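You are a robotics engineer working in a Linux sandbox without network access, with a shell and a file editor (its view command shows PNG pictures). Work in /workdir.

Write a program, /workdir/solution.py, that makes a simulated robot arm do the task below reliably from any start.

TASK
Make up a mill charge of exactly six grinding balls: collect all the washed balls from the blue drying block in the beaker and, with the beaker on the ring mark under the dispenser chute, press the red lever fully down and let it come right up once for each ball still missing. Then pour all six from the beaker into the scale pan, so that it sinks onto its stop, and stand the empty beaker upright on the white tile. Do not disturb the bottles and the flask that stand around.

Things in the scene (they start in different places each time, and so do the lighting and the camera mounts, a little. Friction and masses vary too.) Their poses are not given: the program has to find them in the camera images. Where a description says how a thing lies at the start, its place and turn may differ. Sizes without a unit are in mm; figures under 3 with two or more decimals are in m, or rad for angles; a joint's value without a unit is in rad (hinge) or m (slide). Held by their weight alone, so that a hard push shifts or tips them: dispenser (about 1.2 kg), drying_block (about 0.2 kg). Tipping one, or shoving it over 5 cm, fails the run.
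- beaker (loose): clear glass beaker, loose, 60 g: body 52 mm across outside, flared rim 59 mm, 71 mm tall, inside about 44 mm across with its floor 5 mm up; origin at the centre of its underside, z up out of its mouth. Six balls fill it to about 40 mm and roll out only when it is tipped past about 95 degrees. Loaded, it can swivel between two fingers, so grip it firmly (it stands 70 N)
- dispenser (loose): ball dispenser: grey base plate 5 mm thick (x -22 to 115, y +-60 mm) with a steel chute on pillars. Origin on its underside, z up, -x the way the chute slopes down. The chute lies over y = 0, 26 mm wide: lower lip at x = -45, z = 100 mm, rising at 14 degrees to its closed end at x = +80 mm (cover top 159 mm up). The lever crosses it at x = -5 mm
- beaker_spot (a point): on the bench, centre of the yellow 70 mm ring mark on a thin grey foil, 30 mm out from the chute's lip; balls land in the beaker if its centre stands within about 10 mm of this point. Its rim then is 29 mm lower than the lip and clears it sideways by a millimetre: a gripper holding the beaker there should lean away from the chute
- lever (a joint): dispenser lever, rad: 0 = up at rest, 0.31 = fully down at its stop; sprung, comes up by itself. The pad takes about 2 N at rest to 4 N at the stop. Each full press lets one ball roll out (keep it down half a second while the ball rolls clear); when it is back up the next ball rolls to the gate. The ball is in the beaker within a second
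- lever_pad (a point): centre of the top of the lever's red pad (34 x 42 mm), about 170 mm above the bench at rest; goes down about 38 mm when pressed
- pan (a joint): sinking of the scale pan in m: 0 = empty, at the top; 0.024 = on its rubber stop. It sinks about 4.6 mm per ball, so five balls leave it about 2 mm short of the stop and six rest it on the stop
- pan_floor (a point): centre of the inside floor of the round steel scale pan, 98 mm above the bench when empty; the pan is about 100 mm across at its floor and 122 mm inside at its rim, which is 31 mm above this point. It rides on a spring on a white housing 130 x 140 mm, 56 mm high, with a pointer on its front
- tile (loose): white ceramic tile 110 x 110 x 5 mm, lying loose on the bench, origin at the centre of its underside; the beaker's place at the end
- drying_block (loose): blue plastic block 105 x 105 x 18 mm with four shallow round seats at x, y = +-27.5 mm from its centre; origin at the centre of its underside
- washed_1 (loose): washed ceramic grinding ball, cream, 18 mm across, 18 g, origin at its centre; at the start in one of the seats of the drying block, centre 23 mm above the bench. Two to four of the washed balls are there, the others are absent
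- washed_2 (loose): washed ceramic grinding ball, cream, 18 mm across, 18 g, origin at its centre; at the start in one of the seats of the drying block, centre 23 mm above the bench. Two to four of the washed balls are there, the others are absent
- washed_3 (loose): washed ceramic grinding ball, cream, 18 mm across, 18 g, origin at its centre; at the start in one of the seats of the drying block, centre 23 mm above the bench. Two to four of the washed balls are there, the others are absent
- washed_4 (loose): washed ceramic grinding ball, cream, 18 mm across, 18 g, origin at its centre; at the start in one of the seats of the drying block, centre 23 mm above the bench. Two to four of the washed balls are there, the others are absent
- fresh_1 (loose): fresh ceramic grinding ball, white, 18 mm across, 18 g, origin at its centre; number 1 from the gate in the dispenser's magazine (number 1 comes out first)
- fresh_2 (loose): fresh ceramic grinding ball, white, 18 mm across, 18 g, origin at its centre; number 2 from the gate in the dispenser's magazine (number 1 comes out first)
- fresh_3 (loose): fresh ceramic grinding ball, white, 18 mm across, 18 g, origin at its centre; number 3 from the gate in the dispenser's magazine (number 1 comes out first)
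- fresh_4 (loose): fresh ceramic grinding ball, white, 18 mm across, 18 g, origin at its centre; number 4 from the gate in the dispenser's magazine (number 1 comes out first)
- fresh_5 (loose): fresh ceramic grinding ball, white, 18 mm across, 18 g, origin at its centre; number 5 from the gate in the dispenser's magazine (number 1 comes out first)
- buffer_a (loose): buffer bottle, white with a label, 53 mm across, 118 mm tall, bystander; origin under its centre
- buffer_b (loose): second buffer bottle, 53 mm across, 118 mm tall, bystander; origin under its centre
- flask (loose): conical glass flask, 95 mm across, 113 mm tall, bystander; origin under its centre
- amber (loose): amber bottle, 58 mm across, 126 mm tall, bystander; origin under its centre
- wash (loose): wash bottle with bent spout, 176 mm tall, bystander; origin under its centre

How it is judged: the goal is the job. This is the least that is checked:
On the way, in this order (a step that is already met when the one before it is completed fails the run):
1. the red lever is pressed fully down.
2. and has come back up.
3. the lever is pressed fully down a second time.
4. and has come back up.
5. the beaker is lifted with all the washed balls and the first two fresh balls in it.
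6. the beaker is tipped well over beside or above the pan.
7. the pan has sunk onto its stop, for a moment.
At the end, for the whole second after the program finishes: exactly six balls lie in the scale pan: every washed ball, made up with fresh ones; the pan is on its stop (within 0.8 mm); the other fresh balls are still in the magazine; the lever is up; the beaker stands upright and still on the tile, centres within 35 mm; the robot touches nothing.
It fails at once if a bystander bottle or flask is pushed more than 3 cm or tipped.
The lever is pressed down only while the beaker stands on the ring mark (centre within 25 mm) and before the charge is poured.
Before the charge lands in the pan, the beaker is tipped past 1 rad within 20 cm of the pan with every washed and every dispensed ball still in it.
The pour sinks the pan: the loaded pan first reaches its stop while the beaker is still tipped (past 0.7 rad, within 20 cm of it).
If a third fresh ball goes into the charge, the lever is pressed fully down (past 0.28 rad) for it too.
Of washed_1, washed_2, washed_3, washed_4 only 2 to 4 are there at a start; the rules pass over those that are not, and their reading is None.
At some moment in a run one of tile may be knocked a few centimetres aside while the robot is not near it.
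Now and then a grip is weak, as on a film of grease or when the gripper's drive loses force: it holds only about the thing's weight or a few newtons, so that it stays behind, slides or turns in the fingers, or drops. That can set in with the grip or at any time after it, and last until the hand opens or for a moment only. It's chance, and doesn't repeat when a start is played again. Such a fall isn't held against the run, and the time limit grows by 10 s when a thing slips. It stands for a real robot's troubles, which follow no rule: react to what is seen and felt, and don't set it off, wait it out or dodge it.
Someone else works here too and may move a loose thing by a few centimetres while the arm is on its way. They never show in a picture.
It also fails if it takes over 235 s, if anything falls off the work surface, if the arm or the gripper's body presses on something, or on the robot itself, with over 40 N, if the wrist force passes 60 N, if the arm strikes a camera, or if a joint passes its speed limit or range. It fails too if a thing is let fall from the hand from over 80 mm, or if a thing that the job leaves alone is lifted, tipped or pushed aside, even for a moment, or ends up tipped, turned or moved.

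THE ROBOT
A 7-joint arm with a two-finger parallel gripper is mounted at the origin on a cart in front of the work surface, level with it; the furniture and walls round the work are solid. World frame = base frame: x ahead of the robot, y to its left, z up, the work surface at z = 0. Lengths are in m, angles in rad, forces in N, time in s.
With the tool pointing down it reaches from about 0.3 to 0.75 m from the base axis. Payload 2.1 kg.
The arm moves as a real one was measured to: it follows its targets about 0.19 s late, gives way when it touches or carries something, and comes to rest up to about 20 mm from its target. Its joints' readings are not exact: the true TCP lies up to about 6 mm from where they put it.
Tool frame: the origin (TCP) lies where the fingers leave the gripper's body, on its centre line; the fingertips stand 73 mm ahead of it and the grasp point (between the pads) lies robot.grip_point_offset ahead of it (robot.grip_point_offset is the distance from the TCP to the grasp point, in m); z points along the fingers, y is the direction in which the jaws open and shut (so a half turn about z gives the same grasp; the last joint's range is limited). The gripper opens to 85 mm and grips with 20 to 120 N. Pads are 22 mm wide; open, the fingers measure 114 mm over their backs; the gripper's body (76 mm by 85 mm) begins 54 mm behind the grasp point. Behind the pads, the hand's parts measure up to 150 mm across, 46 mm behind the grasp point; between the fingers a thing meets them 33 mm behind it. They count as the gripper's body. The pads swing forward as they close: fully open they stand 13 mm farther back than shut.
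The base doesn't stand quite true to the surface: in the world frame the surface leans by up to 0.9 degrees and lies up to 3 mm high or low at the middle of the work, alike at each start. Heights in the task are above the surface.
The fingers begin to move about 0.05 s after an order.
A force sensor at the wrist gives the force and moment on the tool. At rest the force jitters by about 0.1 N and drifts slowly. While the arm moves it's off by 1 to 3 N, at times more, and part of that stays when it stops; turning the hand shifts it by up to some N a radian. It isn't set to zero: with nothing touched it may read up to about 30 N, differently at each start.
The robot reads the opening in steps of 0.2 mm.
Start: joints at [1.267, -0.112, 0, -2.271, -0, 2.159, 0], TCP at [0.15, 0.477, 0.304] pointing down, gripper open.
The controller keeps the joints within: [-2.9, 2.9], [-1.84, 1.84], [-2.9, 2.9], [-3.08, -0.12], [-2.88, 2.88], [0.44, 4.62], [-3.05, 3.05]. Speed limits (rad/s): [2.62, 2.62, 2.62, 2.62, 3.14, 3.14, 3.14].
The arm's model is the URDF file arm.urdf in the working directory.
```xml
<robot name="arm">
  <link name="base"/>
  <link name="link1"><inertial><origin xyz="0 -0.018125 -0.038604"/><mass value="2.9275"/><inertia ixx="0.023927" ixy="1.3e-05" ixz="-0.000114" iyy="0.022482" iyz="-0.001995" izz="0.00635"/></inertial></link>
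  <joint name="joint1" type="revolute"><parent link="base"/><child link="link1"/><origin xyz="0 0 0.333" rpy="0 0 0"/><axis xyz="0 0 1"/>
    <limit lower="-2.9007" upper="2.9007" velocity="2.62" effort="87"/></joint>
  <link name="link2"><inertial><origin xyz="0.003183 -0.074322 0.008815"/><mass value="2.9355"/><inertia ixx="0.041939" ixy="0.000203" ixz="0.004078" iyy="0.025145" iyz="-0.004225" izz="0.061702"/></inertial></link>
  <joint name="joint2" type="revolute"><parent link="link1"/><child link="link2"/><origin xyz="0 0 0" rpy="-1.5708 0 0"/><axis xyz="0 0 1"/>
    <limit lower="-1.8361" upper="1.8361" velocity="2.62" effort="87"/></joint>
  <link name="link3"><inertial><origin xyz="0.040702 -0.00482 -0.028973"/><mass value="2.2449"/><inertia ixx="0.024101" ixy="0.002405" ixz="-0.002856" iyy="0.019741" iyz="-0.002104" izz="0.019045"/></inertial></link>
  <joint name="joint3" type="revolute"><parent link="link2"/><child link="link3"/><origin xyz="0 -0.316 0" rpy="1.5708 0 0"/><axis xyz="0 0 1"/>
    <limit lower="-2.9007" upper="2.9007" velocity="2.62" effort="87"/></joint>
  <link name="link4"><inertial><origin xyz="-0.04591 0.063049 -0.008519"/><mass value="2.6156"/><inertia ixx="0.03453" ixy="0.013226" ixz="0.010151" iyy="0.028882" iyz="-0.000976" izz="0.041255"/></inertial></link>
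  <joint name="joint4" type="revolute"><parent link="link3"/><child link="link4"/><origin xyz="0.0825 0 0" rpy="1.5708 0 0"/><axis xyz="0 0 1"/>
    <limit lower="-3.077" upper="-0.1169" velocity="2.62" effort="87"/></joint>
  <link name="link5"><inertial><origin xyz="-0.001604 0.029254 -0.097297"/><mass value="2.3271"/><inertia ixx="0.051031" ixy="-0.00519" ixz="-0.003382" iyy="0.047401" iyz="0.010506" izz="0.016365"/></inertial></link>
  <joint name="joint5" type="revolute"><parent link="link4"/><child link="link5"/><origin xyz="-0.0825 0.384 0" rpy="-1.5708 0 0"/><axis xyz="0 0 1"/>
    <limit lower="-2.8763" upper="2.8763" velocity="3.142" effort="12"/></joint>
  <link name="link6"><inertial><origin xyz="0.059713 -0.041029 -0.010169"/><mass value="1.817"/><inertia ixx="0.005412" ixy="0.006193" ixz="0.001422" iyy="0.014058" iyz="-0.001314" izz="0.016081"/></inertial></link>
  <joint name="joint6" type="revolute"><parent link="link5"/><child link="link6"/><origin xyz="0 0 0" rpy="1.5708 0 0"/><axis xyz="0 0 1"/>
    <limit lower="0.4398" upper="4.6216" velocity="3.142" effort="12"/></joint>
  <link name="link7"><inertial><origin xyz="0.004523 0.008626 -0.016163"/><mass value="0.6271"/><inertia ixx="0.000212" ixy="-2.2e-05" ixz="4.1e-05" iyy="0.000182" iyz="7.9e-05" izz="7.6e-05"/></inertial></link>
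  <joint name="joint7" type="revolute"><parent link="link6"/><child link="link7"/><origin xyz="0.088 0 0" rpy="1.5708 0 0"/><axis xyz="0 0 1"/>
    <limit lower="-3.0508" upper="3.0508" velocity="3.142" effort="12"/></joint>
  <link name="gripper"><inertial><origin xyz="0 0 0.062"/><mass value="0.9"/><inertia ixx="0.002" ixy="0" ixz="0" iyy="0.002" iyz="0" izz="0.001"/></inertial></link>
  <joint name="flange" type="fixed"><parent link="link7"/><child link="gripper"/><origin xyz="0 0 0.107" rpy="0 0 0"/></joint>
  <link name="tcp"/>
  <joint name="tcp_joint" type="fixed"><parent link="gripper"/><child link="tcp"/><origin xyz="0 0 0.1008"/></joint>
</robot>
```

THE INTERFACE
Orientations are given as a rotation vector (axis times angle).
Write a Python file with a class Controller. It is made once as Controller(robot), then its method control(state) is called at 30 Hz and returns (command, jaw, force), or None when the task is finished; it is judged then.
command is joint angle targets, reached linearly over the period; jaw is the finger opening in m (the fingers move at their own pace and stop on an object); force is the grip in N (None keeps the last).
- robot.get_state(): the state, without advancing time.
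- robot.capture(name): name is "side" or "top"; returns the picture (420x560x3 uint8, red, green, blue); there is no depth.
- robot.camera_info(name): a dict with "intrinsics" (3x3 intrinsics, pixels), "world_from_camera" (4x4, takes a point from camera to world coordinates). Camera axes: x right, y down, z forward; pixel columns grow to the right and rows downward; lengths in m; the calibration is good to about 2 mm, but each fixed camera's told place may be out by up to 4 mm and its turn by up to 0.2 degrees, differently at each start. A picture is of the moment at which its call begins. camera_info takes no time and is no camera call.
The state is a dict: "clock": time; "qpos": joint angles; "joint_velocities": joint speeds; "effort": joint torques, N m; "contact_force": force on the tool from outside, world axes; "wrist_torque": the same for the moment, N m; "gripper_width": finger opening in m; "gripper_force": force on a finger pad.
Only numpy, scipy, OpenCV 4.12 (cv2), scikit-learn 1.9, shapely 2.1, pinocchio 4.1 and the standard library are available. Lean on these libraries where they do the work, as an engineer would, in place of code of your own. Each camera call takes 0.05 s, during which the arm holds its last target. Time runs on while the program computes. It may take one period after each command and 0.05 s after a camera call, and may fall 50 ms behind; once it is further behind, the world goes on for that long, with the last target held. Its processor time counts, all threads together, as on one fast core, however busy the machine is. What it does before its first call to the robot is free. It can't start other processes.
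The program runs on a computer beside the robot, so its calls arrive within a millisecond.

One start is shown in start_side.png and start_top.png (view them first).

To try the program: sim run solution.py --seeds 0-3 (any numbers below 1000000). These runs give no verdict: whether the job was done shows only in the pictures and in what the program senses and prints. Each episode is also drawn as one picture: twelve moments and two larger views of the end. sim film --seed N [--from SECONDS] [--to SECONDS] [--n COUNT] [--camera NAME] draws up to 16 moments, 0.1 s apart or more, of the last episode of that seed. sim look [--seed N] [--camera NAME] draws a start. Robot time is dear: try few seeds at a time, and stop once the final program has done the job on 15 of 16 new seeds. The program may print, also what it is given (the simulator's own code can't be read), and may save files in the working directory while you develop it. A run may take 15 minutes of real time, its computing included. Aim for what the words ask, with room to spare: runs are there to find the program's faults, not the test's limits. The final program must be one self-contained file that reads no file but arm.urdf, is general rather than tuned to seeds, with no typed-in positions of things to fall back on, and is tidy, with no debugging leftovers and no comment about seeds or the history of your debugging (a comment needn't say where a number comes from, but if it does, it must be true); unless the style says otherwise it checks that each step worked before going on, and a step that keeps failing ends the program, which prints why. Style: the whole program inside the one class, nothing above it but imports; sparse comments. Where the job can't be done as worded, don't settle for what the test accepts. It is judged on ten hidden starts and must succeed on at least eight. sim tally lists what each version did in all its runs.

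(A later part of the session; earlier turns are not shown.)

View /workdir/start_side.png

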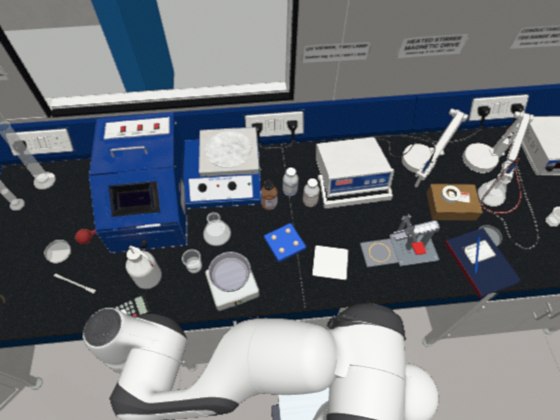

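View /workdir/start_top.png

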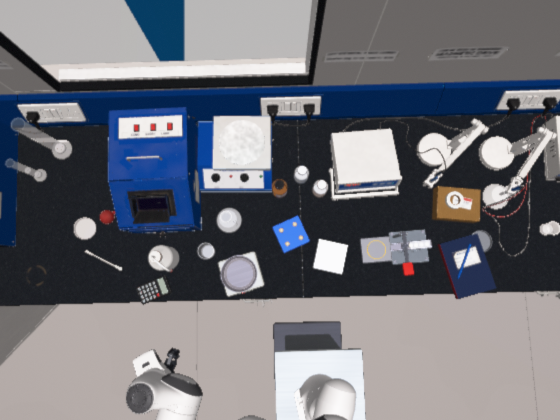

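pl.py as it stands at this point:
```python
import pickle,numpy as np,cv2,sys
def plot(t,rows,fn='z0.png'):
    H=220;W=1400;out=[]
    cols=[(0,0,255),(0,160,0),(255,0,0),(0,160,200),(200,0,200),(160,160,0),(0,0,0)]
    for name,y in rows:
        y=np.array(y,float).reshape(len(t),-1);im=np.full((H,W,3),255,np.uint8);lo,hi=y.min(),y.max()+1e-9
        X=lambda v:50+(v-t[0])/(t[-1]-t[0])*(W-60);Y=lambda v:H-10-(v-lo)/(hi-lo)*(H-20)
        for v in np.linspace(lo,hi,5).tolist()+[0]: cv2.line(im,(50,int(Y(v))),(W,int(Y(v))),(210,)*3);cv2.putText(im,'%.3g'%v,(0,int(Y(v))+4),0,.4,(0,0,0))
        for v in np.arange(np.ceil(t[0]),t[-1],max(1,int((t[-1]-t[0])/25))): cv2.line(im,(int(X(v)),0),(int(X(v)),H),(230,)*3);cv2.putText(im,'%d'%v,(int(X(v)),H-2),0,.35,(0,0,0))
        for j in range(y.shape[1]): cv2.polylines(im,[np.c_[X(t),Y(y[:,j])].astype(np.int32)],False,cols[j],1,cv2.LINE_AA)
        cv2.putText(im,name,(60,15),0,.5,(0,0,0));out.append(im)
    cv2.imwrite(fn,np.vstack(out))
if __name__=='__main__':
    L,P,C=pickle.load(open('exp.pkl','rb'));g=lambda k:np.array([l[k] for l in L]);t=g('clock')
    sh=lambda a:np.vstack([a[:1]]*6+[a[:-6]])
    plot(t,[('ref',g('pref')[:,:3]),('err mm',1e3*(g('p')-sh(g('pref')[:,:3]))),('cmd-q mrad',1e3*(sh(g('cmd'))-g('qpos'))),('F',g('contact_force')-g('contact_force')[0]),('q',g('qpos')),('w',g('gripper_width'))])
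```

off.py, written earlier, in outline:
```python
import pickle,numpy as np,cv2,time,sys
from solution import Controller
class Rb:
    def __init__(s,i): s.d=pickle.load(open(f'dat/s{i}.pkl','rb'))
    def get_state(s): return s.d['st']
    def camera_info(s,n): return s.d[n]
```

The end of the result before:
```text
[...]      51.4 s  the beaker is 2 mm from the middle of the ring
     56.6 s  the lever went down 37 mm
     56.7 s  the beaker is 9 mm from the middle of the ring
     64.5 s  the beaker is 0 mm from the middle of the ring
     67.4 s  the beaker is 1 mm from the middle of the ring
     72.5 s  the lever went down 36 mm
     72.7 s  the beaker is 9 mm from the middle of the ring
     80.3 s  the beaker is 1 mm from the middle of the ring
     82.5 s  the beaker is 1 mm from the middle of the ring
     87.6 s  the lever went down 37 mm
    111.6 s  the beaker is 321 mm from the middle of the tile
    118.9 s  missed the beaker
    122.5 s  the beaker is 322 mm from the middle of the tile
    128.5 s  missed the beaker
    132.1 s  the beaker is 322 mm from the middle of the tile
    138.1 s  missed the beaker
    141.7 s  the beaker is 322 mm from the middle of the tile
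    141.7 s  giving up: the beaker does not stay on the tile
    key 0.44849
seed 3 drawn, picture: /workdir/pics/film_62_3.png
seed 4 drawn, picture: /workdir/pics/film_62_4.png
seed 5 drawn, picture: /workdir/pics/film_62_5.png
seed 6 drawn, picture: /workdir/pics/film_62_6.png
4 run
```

```bash
cd /workdir; python ins.py 0.46547 58 199 t; python ins.py 0.46679 72 199 t;python ins.py 0.43974 50 199 t; cp z1.png z2.png; python ins.py 0.44849 98 125 t v
```

View /workdir/z2.png

View /workdir/pics/film_62_6.png

```text
59.8 beaker True (array([ 0.5078, -0.1508,  0.    ]), 0.31, array([0., 0., 0.])) [0.62 0.  ]
62.0 block True (array([0.5716, 0.0537, 0.086 ]), 0.62, array([ 5., -1., 24.])) [0.59 0.56]
62.0 beaker True (array([ 0.5073, -0.1508,  0.    ]), 0.29, array([-1.,  0.,  0.])) [0.49 0.  ]
63.6 block True (array([0.5701, 0.0532, 0.068 ]), 0.59, array([ -1.,  -1., -18.])) [0.94 0.66]
63.6 beaker False None [0. 0.]
64.6 beaker True (array([ 0.5073, -0.1508,  0.    ]), 0.41, array([0., 0., 0.])) [1. 0.]
65.9 block True (array([0.5701, 0.0537, 0.074 ]), 0.59, array([0., 0., 6.])) [0.91 0.66]
65.9 beaker False None [0.03 0.  ]
67.0 beaker True (array([ 0.5073, -0.1508,  0.    ]), 0.41, array([0., 0., 0.])) [1. 0.]
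69.0 dispenser True (array([ 0.5073, -0.2237, -1.532 ]), 0.55, array([1., 0., 6.])) [0.5 0.2]
69.0 beaker True (array([ 0.5073, -0.1508,  0.    ]), 0.4, array([0., 0., 0.])) [1.   0.57]
74.3 dispenser True (array([ 0.5083, -0.2232, -1.612 ]), 0.55, array([  1.,   1., -80.])) [0.49 0.19]
74.3 beaker True (array([ 0.5083, -0.1498,  0.    ]), 0.37, array([1., 1., 0.])) [1.   0.49]
81.3 beaker True (array([ 0.3806, -0.0723,  0.    ]), 0.38, array([-128.,   77.,    0.])) [0.93 0.  ]
87.8 pan True (array([ 0.4456,  0.2917, -0.098 ]), 0.72, array([ 2., -1., 56.])) [0.94 0.04]
96.9 tile True (array([ 0.3806, -0.0723, -0.054 ]), 0.61, array([-45.,  -5., -18.])) [1. 0.]
99.3 tile False None [0.44 0.  ]
103.2 tile False (array([ 0.3801, -0.0743, -0.024 ]), 0.37, array([-1., -2., 30.])) [0.56 0.  ]
103.2 beaker True (array([ 0.3856, -0.0633,  0.    ]), 0.41, array([5., 9., 0.])) [1. 0.]
104.7 tile True (array([ 0.3806, -0.0723, -0.054 ]), 0.61, array([ 0., -0.,  0.])) [1. 0.]
72.3 dispenser True (array([ 0.5526, -0.2434, -1.72  ]), 0.43, array([ 0., -1.,  0.])) [0.47 0.18]
72.3 beaker True (array([ 0.5626, -0.1698,  0.    ]), 0.4, array([1., 0., 0.])) [1.  0.5]
77.8 dispenser True (array([ 0.5551, -0.2429, -1.78  ]), 0.39, array([  3.,   1., -60.])) [0.47 0.18]
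77.8 beaker True (array([ 0.5626, -0.1693,  0.    ]), 0.39, array([0., 1., 0.])) [1.  0.5]
85.6 beaker True (array([0.4548, 0.0267, 0.    ]), 0.44, array([-108.,  196.,    0.])) [0.94 0.  ]
91.7 pan True (array([0.5358, 0.1882, 0.11  ]), 0.64, array([ 1., -1., 12.])) [0.85 0.  ]
99.3 tile True (array([0.4533, 0.0267, 0.194 ]), 0.74, array([ -1.,  -1., -18.])) [1. 0.]
101.6 tile True (array([0.4548, 0.0267, 0.188 ]), 0.47, array([ 2., -0., -6.])) [0.59 0.  ]
105.5 tile True (array([0.4538, 0.0262, 0.194 ]), 0.57, array([-1., -1.,  6.])) [0.66 0.  ]
105.5 beaker True (array([0.4553, 0.0362, 0.    ]), 0.31, array([ 1., 10.,  0.])) [1. 0.]
51.5 block True (array([ 0.5763, -0.0954, -0.214 ]), 0.71, array([ 11.,  -0., 104.])) [0.62 0.22]
51.5 beaker False None [0.44 0.  ]
53.0 beaker True (array([ 0.4891, -0.2087,  0.    ]), 0.42, array([ 0., -0.,  0.])) [1. 0.]
55.0 dispenser True (array([ 0.4822, -0.2785, -1.65  ]), 0.45, array([1., 1., 0.])) [0.48 0.18]
55.0 beaker True (array([ 0.4891, -0.2087,  0.    ]), 0.4, array([0., 0., 0.])) [1.   0.43]
60.2 dispenser True (array([ 0.4847, -0.2775, -1.704 ]), 0.45, array([  3.,   1., -54.])) [0.48 0.17]
60.2 beaker True (array([ 0.4891, -0.2072,  0.    ]), 0.36, array([0., 2., 0.])) [1.   0.42]
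65.5 dispenser True (array([ 0.4872, -0.277 , -1.764 ]), 0.41, array([  3.,   1., -60.])) [0.47 0.16]
65.5 beaker True (array([ 0.4891, -0.2062,  0.    ]), 0.37, array([0., 1., 0.])) [1.   0.35]
68.2 beaker True (array([ 0.5016, -0.2034,  0.    ]), 0.35, array([12.,  3.,  0.])) [0.56 0.  ]
73.8 beaker True (array([ 0.5026, -0.2039,  0.    ]), 0.33, array([ 1., -0.,  0.])) [0.6 0. ]
73.8 dispenser True (array([ 0.4862, -0.278 , -1.776 ]), 0.52, array([ -1.,  -1., -12.])) [0.85 0.  ]
76.4 dispenser True (array([ 0.4872, -0.277 , -1.764 ]), 0.45, array([ 1.,  1., 12.])) [0.47 0.15]
76.4 beaker True (array([ 0.5031, -0.2044,  0.    ]), 0.37, array([ 0., -0.,  0.])) [1.   0.33]
84.2 beaker True (array([ 0.4583, -0.0989,  0.    ]), 0.35, array([-45., 105.,   0.])) [0.88 0.  ]
90.4 pan True (array([0.5333, 0.1506, 0.224 ]), 0.64, array([ 2., -0., 26.])) [0.85 0.  ]
97.5 tile True (array([ 0.4583, -0.0989, -0.08  ]), 0.67, array([  26.,   -9., -216.])) [1. 0.]
99.7 tile False None [0.44 0.  ]
103.6 tile False (array([ 0.4573, -0.1004, -0.05  ]), 0.39, array([-1., -2., 30.])) [0.53 0.  ]
103.6 beaker True (array([ 0.4598, -0.0909,  0.    ]), 0.43, array([2., 8., 0.])) [1. 0.]
105.2 tile True (array([ 0.4583, -0.0989, -0.086 ]), 0.63, array([ 0., -0., -6.])) [1.   0.19]
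98.0 pour/move [0.5715 0.2605 0.1814] [1.2336 0.539 ] w0.0505 b0.0011
101.5 pour/wait [0.5656 0.2398 0.1727] [1.2336 1.2   ] w0.0502 b0.0011
103.0 pour/move [0.5656 0.2398 0.1725] [1.2336 1.1993] w0.0502 b0.0011
104.4 park/find/wait [0.572  0.2668 0.2026] [1.2336 0.25  ] w0.0502 b0.0011
104.6 park/go/move [0.5723 0.2664 0.2008] [1.2336 0.25  ] w0.0502 b0.0011
107.3 park/find/wait [0.4699 0.0968 0.0976] [-1.0472 -0.85  ] w0.0502 b0.0011
107.5 park/set_down/move [0.4715 0.0959 0.0988] [-1.0472 -0.85  ] w0.0502 b0.0011
108.6 park/set_down/settle [0.4688 0.0948 0.0661] [-1.0472 -0.85  ] w0.0502 b0.0011
108.7 park/set_down/touch [0.4688 0.0949 0.0656] [-1.0472 -0.85  ] w0.0502 b0.0011
109.8 park/set_down/move [0.4693 0.0953 0.0565] [-1.0472 -0.85  ] w0.0502 b0.0011
110.1 park/set_down/wait [0.4693 0.0951 0.0575] [-1.0472 -0.85  ] w0.0502 b0.0011
110.6 park/set_down/move [0.4693 0.0951 0.0574] [-1.0472 -0.85  ] w0.0801 b0.0011
111.2 park/find/wait [0.483  0.0692 0.114 ] [-1.0472 -0.85  ] w0.0801 b0.0011
111.4 park/find/step_aside [0.4829 0.0686 0.1139] [-1.0472 -0.85  ] w0.0801 b0.0011
111.6 park/take_beaker/go [0.482  0.0701 0.113 ] [-1.0472 -0.85  ] w0.0801 b0.0011
114.3 park/take_beaker/find [ 0.73   -0.0666  0.1098] [-1.5708  0.5   ] w0.0801 b0.0011
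116.6 park/take_beaker/go [0.6493 0.0466 0.1394] [-1.5708  0.    ] w0.0801 b0.0011
118.7 park/take_beaker/move [ 0.7362 -0.093   0.1359] [-1.5708  0.5   ] w0.0801 b0.0011
118.9 park/take_beaker/wait [ 0.7361 -0.0932  0.1354] [-1.5708  0.5   ] w0.0801 b0.0011
119.4 park/take_beaker/move [ 0.7359 -0.0929  0.1351] [-1.5708  0.5   ] w0.0801 b0.0011
120.3 park/find/wait [ 0.7255 -0.095   0.1452] [-1.5708  0.5   ] w0.0801 b0.0011
120.4 park/find/step_aside [ 0.7252 -0.095   0.1461] [-1.5708  0.5   ] w0.0801 b0.0011
122.5 park/take_beaker/go [0.648  0.046  0.1364] [-1.5708  0.    ] w0.0801 b0.0011
123.9 park/take_beaker/find [ 0.733  -0.0666  0.1125] [-1.5708  0.5   ] w0.0801 b0.0011
104.6 tile True (array([0.4692, 0.0948, 0.162 ]), 0.69, array([-1.,  1.,  0.])) [0.81 0.19]
107.5 tile True (array([0.4687, 0.0948, 0.156 ]), 0.68, array([-1., -0., -6.])) [0.56 0.66]
111.4 tile True (array([0.4692, 0.0943, 0.156 ]), 0.67, array([ 1., -1.,  0.])) [0.69 1.  ]
111.4 beaker False (array([0.4687, 0.1368, 0.    ]), 0.24, array([ 0., 42.,  0.])) [1. 1.]
111.6 beaker False (array([0.4687, 0.1368, 0.    ]), 0.23, array([ 0., 42.,  0.])) [1. 1.]
114.5 beaker False (array([ 0.7305, -0.1025,  0.    ]), 0.23, array([  0., -10.,   0.])) [0.64 0.  ]
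116.6 beaker True (array([ 0.7305, -0.0925,  0.    ]), 0.39, array([0., 0., 0.])) [1. 0.]
120.4 tile True (array([0.4687, 0.0948, 0.15  ]), 0.68, array([-1.,  0., -6.])) [0.5  0.56]
120.4 beaker False None [0.08 0.  ]
122.5 beaker True (array([ 0.7305, -0.0925,  0.    ]), 0.38, array([0., 0., 0.])) [1. 0.]
124.1 beaker False (array([ 0.731 , -0.1075,  0.    ]), 0.23, array([  1., -15.,   0.])) [0.64 0.  ]
```

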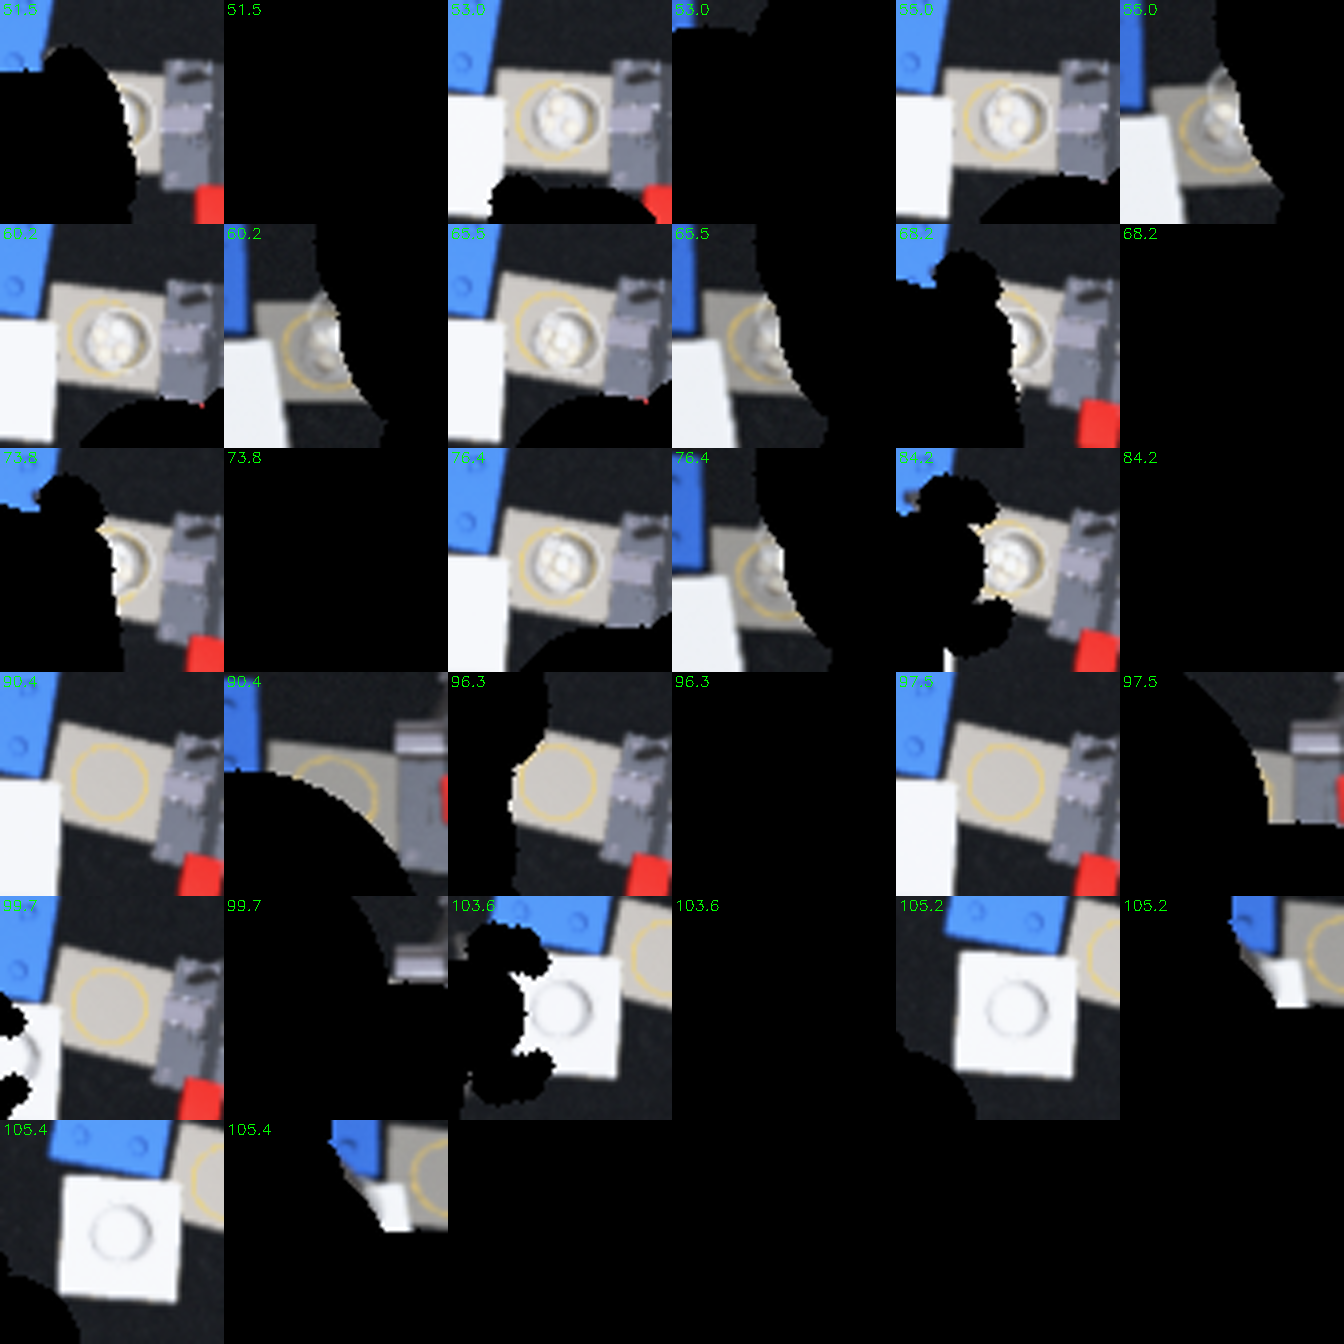

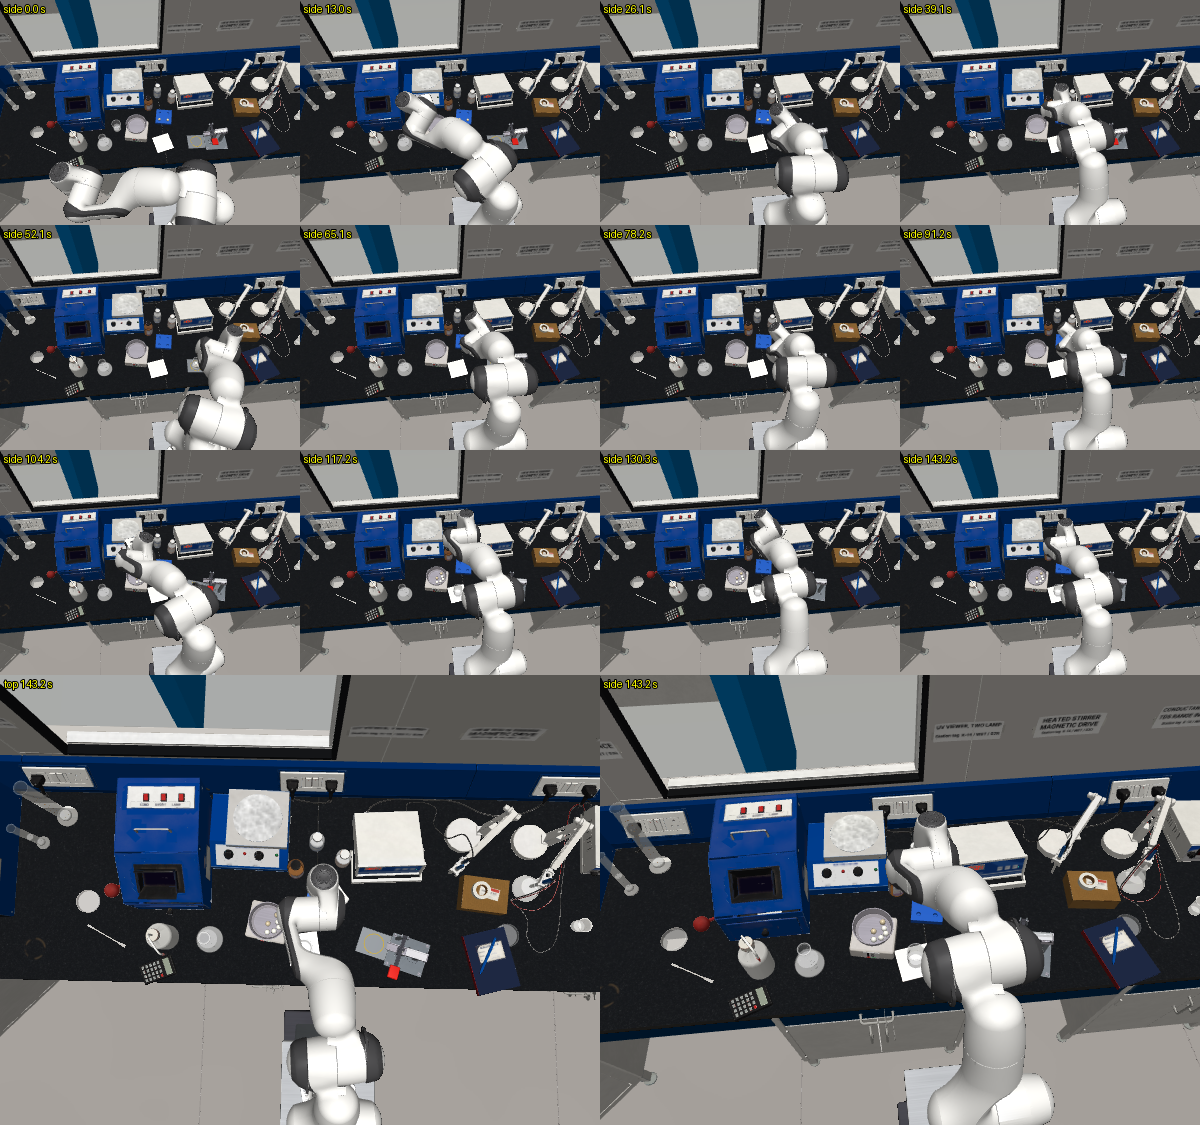

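```bash
cd /workdir; python - <<'E'
import pickle,numpy as np
from pl import plot
rows=[]
for key,t0 in(('0.45002',77.8),('0.43974',60.4),('0.46679',72.5)):
    D=pickle.load(open(f'runs/{key}.pkl','rb'));L=[l for l in D['log'] if l['clock']>t0][:150];g=lambda k:np.array([l[k] for l in L])
    rows+=[('F',g('contact_force')-g('contact_force')[2]),('p',np.clip(1e3*(g('p')-g('p')[20]),-10,10))]
plot(np.arange(150)/30,rows)
E
N=tile python ins.py 0.44849 106 113 >/dev/null; cp z1.png z2.png; python - <<'E'
import pickle,numpy as np,cv2
from off import *
ims=[]
for key in('0.45002','0.46547','0.46679','0.43974','0.44849'):
    D=pickle.load(open(f'runs/{key}.pkl','rb'));p=[p for p in D['pics'] if p['t']<113][-1];c=Controller(Rb(0));c.cameras=p['cams'];r=[]
    X,Y=np.meshgrid(np.arange(.07,-.07,-.0005),np.arange(.07,-.07,-.0005),indexing='ij')
    for n in p['im']:
        o=c.sample(n,p['im'][n].mean(2),np.stack([X,Y,X*0+.076],-1)+np.r_[p['things']['tile'][:2],0]);r.append(np.clip((o-190)*4,0,255).astype(np.uint8))
    ims.append(np.vstack(r))
cv2.imwrite('z1.png',np.hstack(ims))
E
python - <<'E'
import pickle,numpy as np
from pl import plot
rows=[]
for key,t0 in(('0.45002',77.8),('0.43974',60.4),('0.46679',72.5)):
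    D=pickle.load(open(f'runs/{key}.pkl','rb'));L=[l for l in D['log'] if l['clock']>t0][:150];g=lambda k:np.array([l[k] for l in L])
    rows+=[('F',g('contact_force')-g('contact_force')[12]),('p',np.clip(1e3*(g('p')-g('p')[20]),-10,10))]
plot(np.arange(150)/30,rows)
E
```

View /workdir/z0.png

View /workdir/z1.png

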